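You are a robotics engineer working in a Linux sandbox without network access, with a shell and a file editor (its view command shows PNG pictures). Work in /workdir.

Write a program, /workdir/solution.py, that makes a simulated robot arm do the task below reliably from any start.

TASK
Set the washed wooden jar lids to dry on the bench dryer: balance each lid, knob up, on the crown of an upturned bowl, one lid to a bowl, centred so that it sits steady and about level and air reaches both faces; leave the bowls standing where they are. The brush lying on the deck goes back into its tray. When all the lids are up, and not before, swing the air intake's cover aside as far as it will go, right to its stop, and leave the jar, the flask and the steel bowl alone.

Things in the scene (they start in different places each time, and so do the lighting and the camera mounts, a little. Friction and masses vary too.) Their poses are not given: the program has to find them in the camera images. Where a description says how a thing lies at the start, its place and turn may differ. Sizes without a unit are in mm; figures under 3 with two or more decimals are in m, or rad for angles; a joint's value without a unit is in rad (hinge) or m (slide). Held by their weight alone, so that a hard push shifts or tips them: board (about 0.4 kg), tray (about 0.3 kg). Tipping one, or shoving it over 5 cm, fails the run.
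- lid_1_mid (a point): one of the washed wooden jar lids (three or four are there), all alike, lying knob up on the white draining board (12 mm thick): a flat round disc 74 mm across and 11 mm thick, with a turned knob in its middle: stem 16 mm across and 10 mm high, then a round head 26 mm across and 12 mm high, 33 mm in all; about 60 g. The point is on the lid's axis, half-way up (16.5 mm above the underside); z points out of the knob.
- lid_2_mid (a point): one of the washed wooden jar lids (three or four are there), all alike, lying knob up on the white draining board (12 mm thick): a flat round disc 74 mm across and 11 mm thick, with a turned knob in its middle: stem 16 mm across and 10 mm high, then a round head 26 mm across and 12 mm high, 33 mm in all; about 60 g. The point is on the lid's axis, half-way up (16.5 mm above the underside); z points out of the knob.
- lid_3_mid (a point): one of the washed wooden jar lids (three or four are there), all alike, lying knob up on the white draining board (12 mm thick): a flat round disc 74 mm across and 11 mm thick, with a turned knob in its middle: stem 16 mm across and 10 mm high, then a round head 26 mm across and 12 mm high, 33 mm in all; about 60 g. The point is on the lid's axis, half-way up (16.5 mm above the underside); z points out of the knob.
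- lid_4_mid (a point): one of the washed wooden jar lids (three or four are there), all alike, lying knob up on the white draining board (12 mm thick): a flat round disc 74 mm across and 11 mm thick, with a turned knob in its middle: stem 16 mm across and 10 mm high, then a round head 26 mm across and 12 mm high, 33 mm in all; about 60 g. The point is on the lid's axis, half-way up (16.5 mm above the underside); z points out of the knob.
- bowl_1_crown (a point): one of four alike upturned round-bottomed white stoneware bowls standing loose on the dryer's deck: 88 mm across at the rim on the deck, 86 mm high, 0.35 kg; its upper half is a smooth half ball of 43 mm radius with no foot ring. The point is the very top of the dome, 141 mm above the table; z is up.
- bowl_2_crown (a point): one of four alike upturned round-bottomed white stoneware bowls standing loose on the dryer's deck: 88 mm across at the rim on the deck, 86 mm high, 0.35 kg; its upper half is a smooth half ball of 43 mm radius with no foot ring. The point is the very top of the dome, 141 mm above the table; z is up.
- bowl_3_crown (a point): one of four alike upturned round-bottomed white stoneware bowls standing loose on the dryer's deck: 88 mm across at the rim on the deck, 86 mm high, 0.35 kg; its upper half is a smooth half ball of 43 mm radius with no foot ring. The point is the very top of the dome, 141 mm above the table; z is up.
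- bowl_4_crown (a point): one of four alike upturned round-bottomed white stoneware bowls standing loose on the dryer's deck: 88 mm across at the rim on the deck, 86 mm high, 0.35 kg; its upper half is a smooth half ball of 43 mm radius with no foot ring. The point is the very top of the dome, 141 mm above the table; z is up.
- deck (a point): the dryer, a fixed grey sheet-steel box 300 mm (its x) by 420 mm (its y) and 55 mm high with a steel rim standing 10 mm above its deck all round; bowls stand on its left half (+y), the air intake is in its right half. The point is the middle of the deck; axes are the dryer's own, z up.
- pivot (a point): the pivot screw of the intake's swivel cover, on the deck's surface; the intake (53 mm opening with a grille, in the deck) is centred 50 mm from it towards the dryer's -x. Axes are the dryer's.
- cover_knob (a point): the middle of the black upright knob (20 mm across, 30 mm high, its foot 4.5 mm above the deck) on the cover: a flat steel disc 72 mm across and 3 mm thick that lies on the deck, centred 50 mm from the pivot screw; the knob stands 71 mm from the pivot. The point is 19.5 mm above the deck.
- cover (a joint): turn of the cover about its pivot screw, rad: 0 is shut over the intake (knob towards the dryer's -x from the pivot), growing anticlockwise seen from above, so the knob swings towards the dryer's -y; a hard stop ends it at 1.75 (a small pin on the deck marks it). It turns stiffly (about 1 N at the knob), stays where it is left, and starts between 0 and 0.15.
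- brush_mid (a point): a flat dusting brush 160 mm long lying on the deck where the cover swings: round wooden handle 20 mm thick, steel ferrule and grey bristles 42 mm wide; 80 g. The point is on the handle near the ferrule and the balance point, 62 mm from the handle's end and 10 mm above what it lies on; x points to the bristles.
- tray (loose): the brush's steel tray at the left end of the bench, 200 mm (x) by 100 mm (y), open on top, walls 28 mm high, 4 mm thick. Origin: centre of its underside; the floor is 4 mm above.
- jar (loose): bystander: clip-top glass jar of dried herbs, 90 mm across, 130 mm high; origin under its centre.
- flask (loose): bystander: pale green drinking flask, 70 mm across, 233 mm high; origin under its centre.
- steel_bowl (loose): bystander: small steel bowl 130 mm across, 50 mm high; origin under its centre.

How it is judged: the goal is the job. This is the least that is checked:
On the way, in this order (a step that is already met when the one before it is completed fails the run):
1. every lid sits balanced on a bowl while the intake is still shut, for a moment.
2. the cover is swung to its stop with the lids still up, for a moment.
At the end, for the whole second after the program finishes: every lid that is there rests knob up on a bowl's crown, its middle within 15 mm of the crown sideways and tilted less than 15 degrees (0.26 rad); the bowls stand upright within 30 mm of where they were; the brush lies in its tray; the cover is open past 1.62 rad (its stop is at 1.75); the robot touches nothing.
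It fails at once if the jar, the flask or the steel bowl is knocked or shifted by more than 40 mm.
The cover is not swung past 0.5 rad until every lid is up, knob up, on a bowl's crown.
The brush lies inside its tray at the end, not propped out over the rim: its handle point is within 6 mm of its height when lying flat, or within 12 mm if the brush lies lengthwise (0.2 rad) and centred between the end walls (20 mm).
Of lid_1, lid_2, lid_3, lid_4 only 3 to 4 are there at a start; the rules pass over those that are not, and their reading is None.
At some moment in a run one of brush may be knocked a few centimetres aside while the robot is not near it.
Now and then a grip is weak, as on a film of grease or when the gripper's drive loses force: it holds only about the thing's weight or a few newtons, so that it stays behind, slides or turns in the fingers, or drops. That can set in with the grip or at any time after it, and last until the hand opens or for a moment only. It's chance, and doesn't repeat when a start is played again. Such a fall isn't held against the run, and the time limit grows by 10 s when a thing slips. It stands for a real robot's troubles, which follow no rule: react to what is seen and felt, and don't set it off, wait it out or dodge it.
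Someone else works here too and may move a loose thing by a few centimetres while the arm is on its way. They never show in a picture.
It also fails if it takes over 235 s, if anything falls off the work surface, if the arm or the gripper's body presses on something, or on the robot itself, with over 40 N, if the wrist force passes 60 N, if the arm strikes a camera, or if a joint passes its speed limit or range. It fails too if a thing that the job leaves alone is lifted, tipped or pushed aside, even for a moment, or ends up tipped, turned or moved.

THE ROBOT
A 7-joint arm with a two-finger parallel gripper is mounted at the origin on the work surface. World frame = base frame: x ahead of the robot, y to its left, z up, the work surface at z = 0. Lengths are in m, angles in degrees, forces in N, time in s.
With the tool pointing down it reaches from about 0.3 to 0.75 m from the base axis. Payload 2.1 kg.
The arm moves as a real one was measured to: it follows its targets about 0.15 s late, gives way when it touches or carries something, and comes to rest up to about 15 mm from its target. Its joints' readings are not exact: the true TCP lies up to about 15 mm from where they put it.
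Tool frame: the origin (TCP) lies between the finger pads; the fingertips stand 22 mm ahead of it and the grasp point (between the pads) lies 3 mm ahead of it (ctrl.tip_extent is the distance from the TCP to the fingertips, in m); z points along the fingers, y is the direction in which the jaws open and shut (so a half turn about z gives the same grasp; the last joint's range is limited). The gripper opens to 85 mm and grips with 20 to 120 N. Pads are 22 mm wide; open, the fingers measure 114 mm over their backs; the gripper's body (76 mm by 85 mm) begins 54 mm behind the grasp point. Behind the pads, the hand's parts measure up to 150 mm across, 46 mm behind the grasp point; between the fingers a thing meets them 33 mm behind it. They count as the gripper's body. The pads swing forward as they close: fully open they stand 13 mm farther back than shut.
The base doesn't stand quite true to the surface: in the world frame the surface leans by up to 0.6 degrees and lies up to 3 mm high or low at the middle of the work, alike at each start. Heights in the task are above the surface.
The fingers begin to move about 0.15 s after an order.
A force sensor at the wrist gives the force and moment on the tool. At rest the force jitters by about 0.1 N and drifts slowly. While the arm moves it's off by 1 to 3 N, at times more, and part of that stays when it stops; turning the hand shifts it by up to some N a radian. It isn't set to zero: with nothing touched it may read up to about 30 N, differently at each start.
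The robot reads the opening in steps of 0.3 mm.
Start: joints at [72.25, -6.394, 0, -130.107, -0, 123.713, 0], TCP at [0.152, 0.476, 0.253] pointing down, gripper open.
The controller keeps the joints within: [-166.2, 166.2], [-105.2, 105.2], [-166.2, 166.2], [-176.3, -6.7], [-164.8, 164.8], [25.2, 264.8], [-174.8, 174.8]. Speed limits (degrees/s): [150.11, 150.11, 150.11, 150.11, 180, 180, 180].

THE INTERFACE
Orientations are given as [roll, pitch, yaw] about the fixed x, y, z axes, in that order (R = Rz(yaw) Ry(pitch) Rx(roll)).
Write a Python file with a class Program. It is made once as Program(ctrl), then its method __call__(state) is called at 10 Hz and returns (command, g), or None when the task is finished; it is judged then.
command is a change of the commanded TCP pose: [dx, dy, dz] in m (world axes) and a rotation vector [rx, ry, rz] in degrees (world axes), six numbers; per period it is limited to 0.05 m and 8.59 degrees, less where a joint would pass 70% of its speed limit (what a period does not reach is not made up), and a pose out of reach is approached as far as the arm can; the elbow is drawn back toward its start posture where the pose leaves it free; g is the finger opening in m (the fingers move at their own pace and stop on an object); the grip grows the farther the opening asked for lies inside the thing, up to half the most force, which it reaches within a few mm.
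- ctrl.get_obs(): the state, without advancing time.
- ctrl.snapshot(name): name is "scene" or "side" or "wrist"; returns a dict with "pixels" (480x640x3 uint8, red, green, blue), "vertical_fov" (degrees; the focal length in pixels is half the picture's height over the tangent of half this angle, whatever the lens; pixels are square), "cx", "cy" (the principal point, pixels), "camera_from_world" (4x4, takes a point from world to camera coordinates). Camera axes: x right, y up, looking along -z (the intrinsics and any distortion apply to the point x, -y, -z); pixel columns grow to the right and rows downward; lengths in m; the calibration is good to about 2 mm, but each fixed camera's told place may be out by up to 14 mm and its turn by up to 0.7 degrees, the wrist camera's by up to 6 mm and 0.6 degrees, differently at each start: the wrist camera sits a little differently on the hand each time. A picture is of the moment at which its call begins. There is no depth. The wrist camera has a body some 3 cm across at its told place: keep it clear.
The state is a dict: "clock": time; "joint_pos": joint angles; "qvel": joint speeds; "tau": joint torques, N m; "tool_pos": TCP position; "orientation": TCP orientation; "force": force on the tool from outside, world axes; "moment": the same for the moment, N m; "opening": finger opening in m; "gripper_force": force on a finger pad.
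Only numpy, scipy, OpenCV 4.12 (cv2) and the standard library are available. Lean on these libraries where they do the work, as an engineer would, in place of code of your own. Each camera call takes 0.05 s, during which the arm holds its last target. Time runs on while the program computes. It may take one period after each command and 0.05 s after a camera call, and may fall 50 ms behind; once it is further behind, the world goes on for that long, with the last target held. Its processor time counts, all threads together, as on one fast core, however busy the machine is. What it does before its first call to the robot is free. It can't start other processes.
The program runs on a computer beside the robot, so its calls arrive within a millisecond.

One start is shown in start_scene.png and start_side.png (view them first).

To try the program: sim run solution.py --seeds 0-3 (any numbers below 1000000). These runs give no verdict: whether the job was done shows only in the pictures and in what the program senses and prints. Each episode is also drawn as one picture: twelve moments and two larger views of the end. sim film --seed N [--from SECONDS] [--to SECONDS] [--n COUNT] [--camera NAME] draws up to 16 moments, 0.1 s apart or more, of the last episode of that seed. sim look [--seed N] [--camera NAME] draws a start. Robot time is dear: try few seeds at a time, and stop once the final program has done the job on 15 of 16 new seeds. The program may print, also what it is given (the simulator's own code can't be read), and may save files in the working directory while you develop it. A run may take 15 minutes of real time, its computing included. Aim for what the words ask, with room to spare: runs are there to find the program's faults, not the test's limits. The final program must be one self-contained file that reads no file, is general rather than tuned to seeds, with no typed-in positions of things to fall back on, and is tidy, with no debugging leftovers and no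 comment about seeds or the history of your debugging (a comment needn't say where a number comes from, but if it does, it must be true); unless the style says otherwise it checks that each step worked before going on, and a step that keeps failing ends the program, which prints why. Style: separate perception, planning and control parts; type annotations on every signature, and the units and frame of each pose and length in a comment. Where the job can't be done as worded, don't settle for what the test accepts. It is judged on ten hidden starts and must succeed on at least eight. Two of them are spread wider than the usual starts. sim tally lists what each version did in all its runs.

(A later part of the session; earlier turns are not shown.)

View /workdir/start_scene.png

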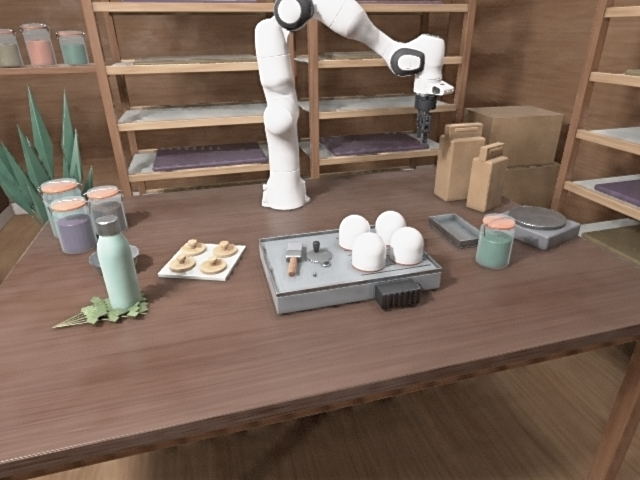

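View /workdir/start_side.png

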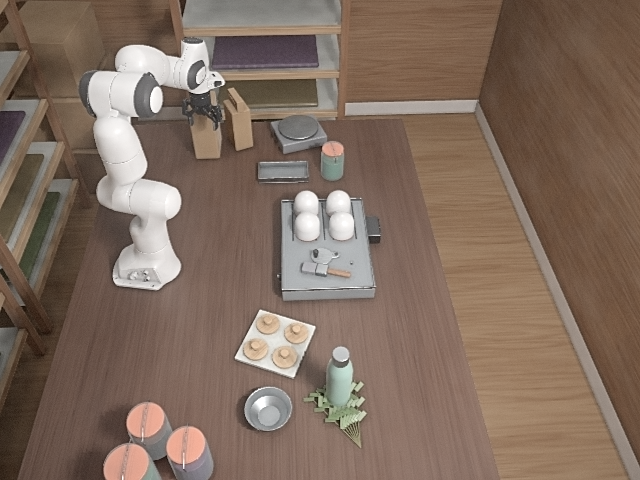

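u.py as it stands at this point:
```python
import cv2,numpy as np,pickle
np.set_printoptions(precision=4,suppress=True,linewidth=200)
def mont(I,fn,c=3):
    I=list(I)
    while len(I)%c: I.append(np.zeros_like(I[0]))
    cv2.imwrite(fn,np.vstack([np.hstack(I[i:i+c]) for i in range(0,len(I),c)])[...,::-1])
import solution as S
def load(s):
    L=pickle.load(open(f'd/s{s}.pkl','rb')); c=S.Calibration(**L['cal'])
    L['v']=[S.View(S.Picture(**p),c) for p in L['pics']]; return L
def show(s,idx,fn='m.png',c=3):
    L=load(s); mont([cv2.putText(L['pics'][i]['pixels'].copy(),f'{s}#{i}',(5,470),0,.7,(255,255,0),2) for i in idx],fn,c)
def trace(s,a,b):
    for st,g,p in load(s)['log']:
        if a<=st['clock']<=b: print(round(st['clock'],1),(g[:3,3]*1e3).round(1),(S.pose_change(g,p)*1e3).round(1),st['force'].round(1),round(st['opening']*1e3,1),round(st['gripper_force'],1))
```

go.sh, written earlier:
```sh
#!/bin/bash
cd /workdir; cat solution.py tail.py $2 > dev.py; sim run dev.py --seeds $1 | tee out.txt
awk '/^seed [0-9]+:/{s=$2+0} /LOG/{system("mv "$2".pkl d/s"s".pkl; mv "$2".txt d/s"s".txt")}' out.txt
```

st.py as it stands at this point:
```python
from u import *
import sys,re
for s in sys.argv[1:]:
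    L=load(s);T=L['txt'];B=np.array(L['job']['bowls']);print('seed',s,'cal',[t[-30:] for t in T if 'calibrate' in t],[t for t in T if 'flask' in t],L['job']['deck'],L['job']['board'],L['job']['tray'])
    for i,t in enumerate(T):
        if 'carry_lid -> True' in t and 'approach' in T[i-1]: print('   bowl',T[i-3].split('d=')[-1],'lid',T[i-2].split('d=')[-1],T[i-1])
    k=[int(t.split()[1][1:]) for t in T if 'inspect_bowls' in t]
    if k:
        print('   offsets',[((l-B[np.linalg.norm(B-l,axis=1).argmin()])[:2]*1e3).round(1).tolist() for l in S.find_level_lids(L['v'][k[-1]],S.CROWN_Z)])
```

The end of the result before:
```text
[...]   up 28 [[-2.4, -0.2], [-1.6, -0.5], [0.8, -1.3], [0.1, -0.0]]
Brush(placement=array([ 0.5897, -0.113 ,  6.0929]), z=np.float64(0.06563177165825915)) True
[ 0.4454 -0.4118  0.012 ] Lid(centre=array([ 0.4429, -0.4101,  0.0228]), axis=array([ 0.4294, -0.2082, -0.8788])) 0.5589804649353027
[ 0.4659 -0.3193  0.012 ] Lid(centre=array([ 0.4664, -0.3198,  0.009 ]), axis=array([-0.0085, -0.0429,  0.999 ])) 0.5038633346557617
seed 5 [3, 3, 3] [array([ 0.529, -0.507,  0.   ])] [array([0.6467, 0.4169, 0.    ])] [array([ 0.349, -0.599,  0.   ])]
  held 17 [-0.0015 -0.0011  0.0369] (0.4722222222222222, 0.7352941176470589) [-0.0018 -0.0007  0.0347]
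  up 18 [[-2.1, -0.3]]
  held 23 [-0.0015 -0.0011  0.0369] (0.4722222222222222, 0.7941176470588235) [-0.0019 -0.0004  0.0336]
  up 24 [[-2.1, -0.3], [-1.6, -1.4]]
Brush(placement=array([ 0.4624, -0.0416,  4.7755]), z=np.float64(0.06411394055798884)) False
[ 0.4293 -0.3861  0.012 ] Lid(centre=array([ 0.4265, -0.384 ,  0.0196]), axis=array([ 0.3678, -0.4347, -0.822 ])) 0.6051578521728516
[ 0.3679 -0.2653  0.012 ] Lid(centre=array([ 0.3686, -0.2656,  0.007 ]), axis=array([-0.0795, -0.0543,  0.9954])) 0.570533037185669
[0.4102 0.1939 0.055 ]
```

```bash
cd /workdir; cat > t_drop.py <<'E'
def _run(s):
    yield from s.survey(); a=s.arm
    s.brush=find_brush(s.snap(),s.on_deck(0,-.1),s.floor_z)
    b=s.bowls
    sites=[(at_height(b[3],.235)+[0,-.03,0],0),(at_height(s.on_deck(-.15,-.1),.235),0),(at_height(np.mean(b,0)+[.02,.01,0],.235),0),(at_height(b[1],.235)+[0,.035,0],0)]
    for p,_ in sites:
        if not s.waiting: break
        l=Lid(s.waiting.pop(0),UP);g=knob_up_grasp(l,s.obstacles())
        yield from s.pick(g); yield from a.travel(hand_down(p)); yield from a.set_jaws(.05)
    v=yield from s.look_from(hand_down(SEARCH_MIDDLE))
    known=[transform(placed(s.brush.placement,s.brush.z),brush_outline()[0])]
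    for sp in lid_spots(v,DECK_Z,known)[:5]:
        ab=yield from s.look_at(sp)
        bt=min(lid_spots(ab,DECK_Z,known)+[sp+[.1,0,0]],key=lambda q:flat_distance(q,sp))
        for side in(-.07,.07): yield from s.look_at(bt+[0,side,0])
        _L.setdefault('cases',[]).append((len(_L['pics'])-3,bt))
Job.run=_run
E
./go.sh 6,7,8 t_drop.py; for s in 6 7 8; do cp d/s$s.pkl d/sD$s.pkl; done
cat > a5.py <<'E'
from u import *
import time,sys
I=[]
for s in sys.argv[1:]:
    L=load(s)
    for i,sp in L.get('cases',[]):
        V=L['v'][i:i+3];t=time.time();l=S.find_lid(V,sp);print(s,i,sp,l,l and round(np.degrees(S.angle_between(l.axis,S.UP))),round(time.time()-t,1))
        for v in V:
            c=v.project(sp)-60;z=cv2.resize(cv2.getRectSubPix(v.picture.pixels,(121,121),tuple(c+60)),None,fx=2.6,fy=2.6)
            if l:
                P=S.lid_surface(l)
                for k,p in enumerate(v.project(np.vstack([P[:48],P[-24:]]))): cv2.circle(z,tuple(((p-c+.5)*2.6).astype(int)),1,[(255,0,0),(0,200,0),(0,0,255)][k//24],-1)
            I.append(cv2.putText(z,f'{s} {i}',(3,15),0,.5,(255,255,0)))
mont(I,'m.png',6)
E
python3 a5.py D6 D7 D8
```

View /workdir/m.png

```text
seed 6: stopped at 77.72 s: the program stopped with an error, or used up its computing time (77.72 s, 1.52 s of it while the program computed)
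  peaks (forces smoothed over 0.04 s; joint_speed as a share of its limit): {'wrist_N': 4.29, 'joint_speed': 0.49}; upsets: ['brush knocked at 7.2 s']
  printed:
    Traceback (most recent call last):
      File "/workdir/dev.py", line 1477, in __call__
        _L['job']={k:getattr(J,k) for k in('deck','tray','cover','board','bowls')}
                     ~~~~~~~^^^^^
    AttributeError: 'Job' object has no attribute 'board'
seed 7: stopped at 60.24 s: the program stopped with an error, or used up its computing time (60.24 s, 1.49 s of it while the program computed)
  peaks (forces smoothed over 0.04 s; joint_speed as a share of its limit): {'wrist_N': 4.28, 'joint_speed': 0.49}; upsets: ['brush knocked at 11.4 s']
  printed:
    Traceback (most recent call last):
      File "/workdir/dev.py", line 1477, in __call__
        _L['job']={k:getattr(J,k) for k in('deck','tray','cover','board','bowls')}
                     ~~~~~~~^^^^^
    AttributeError: 'Job' object has no attribute 'board'
seed 8: stopped at 60.38 s: the program stopped with an error, or used up its computing time (60.38 s, 1.43 s of it while the program computed)
  peaks (forces smoothed over 0.04 s; joint_speed as a share of its limit): {'wrist_N': 4.07, 'joint_speed': 0.48}; upsets: ['brush knocked at 24.2 s']
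  printed:
    Traceback (most recent call last):
      File "/workdir/dev.py", line 1477, in __call__
        _L['job']={k:getattr(J,k) for k in('deck','tray','cover','board','bowls')}
                     ~~~~~~~^^^^^
    AttributeError: 'Job' object has no attribute 'board'
seed 6 drawn, picture: /workdir/pics/film_10_6.png
seed 7 drawn, picture: /workdir/pics/film_10_7.png
seed 8 drawn, picture: /workdir/pics/film_10_8.png
3 run
cp: cannot stat 'd/s6.pkl': No such file or directory
cp: cannot stat 'd/s7.pkl': No such file or directory
cp: cannot stat 'd/s8.pkl': No such file or directory
Traceback (most recent call last):
  File "/workdir/a5.py", line 5, in <module>
    L=load(s)
  File "/workdir/u.py", line 9, in load
    L=pickle.load(open(f'd/s{s}.pkl','rb')); c=S.Calibration(**L['cal'])
                  ~~~~^^^^^^^^^^^^^^^^^^^^
FileNotFoundError: [Errno 2] No such file or directory: 'd/sD6.pkl'
```

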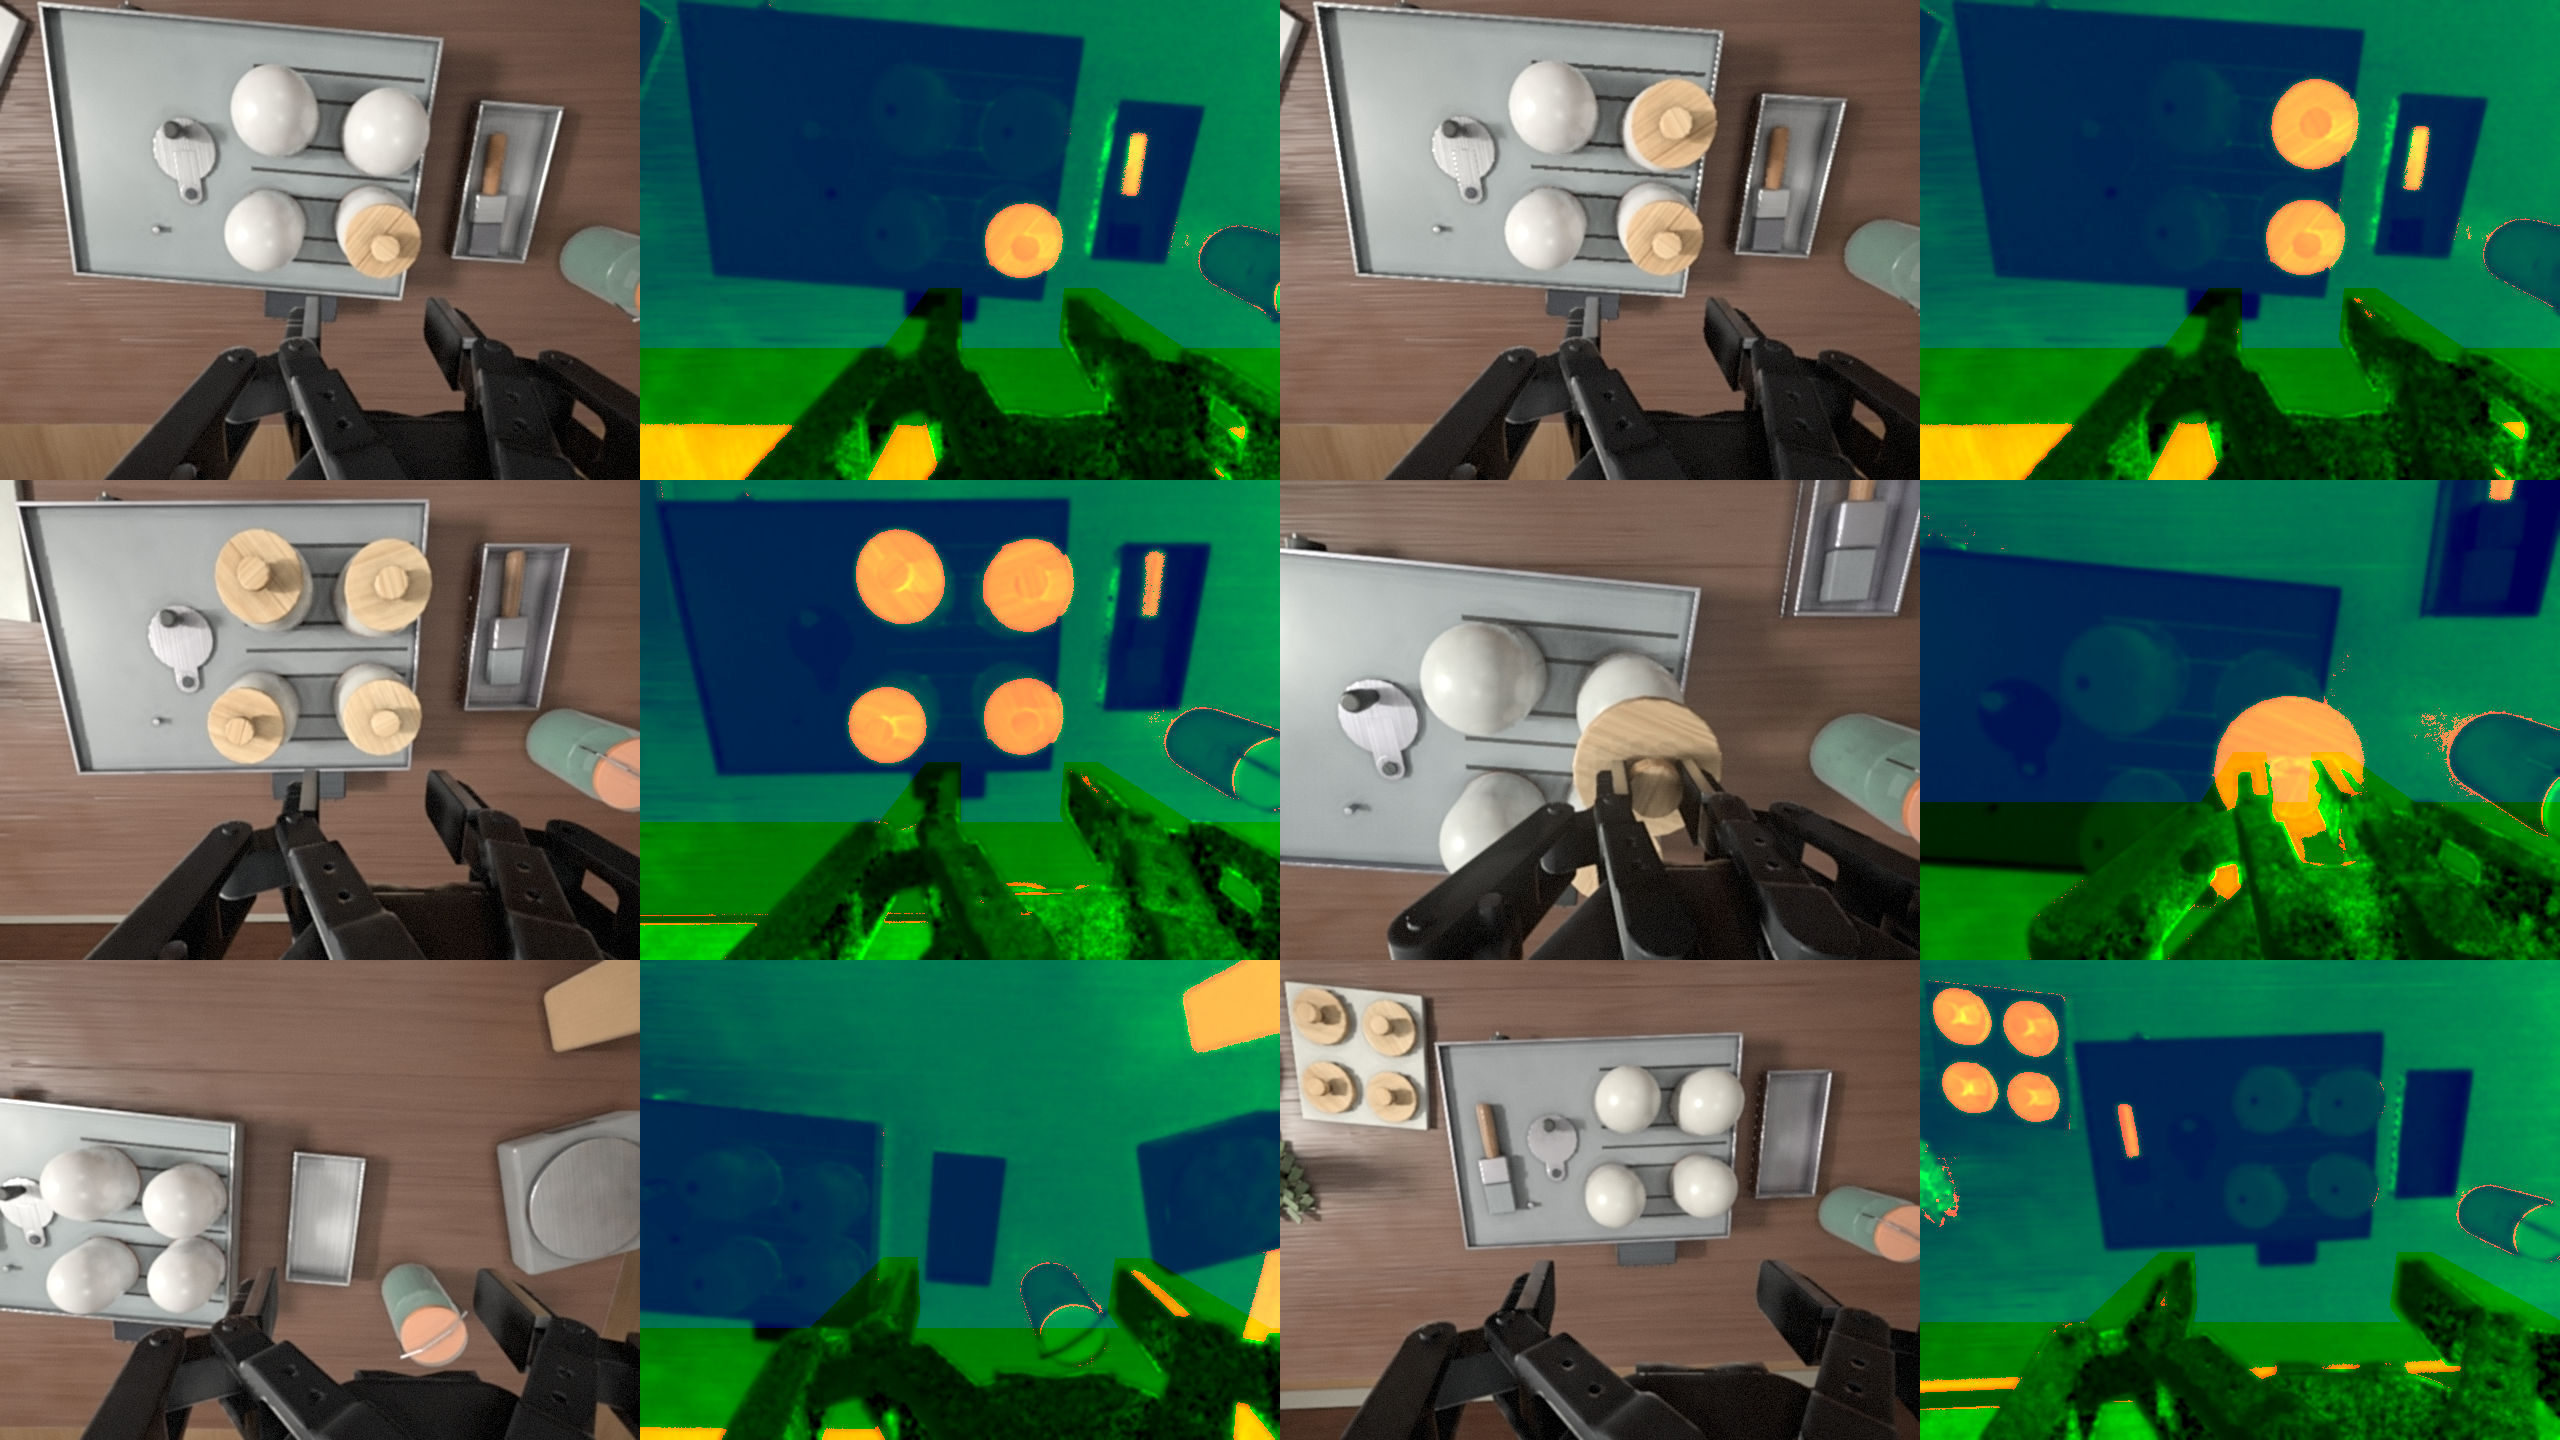

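```bash
cd /workdir; sed -i "s/'cover','board','bowls'/'cover','bowls'/" tail.py; sed -i "s/,L\['job'\]\['board'\]//; s/,\[t for t in T if 'flask' in t\]//" st.py; ./go.sh 6,7,8 t_drop.py; for s in 6 7 8; do cp d/s$s.pkl d/sD$s.pkl; done; python3 a5.py D6 D7 D8
```

View /workdir/m.png

```text
seed 6: ran (79.07 s, 1.47 s of it while the program computed)
  peaks (forces smoothed over 0.04 s; joint_speed as a share of its limit): {'wrist_N': 4.23, 'joint_speed': 0.49}; upsets: ['brush knocked at 7.2 s']
  printed:
    LOG d/r7767015347 cover 0.128
seed 7: ran (61.62 s, 1.47 s of it while the program computed)
  peaks (forces smoothed over 0.04 s; joint_speed as a share of its limit): {'wrist_N': 4.35, 'joint_speed': 0.49}; upsets: ['brush knocked at 11.4 s']
  printed:
    LOG d/r7749529509 cover 0.016
seed 8: ran (65.76 s, 1.46 s of it while the program computed)
  peaks (forces smoothed over 0.04 s; joint_speed as a share of its limit): {'wrist_N': 4.03, 'joint_speed': 0.48}; upsets: ['brush knocked at 24.2 s']
  printed:
    LOG d/r7759077546 cover 0.093
seed 6 drawn, picture: /workdir/pics/film_13_6.png
seed 7 drawn, picture: /workdir/pics/film_13_7.png
seed 8 drawn, picture: /workdir/pics/film_13_8.png
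3 run
D6 15 [ 0.4391 -0.0933  0.055 ] Lid(centre=array([ 0.4366, -0.0911,  0.0593]), axis=array([ 0.1625, -0.0638,  0.9846])) 10 0.8
D6 18 [0.5607 0.1033 0.055 ] Lid(centre=array([0.5599, 0.1035, 0.0538]), axis=array([ 0.0213, -0.004 ,  0.9998])) 1 0.9
D6 21 [0.4855 0.349  0.055 ] Lid(centre=array([0.4881, 0.3484, 0.0322]), axis=array([ 0.0667,  0.3363, -0.9394])) 160 1.1
D6 24 [ 0.4804 -0.1529  0.055 ] Lid(centre=array([ 0.4815, -0.1585,  0.0871]), axis=array([ 0.2228,  0.6528, -0.724 ])) 136 1.0
D6 27 [ 0.6655 -0.4103  0.055 ] None None 1.4
D7 14 [ 0.6699 -0.1215  0.055 ] Lid(centre=array([ 0.6707, -0.1215,  0.0616]), axis=array([-0.179 , -0.0076,  0.9838])) 10 1.0
D7 17 [0.5801 0.1319 0.055 ] Lid(centre=array([0.5837, 0.1356, 0.0872]), axis=array([-0.613 , -0.199 , -0.7647])) 140 1.1
D7 20 [ 0.2808 -0.0247  0.055 ] Lid(centre=array([ 0.2841, -0.028 ,  0.0362]), axis=array([-0.3914,  0.471 , -0.7905])) 142 0.9
D8 14 [ 0.477  -0.2053  0.055 ] Lid(centre=array([ 0.4804, -0.2065,  0.0121]), axis=array([-0.0136, -0.0523,  0.9985])) 3 0.9
D8 17 [0.5387 0.1365 0.055 ] Lid(centre=array([0.5411, 0.1422, 0.0876]), axis=array([-0.3017, -0.5701, -0.7642])) 140 1.0
D8 20 [ 0.282  -0.1564  0.055 ] Lid(centre=array([ 0.287 , -0.1602,  0.0348]), axis=array([-0.4011,  0.5075, -0.7626])) 140 0.9
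D8 23 [ 0.5227 -0.0534  0.055 ] Lid(centre=array([ 0.5255, -0.0583,  0.0582]), axis=array([0.1602, 0.9849, 0.0663])) 86 1.3
```

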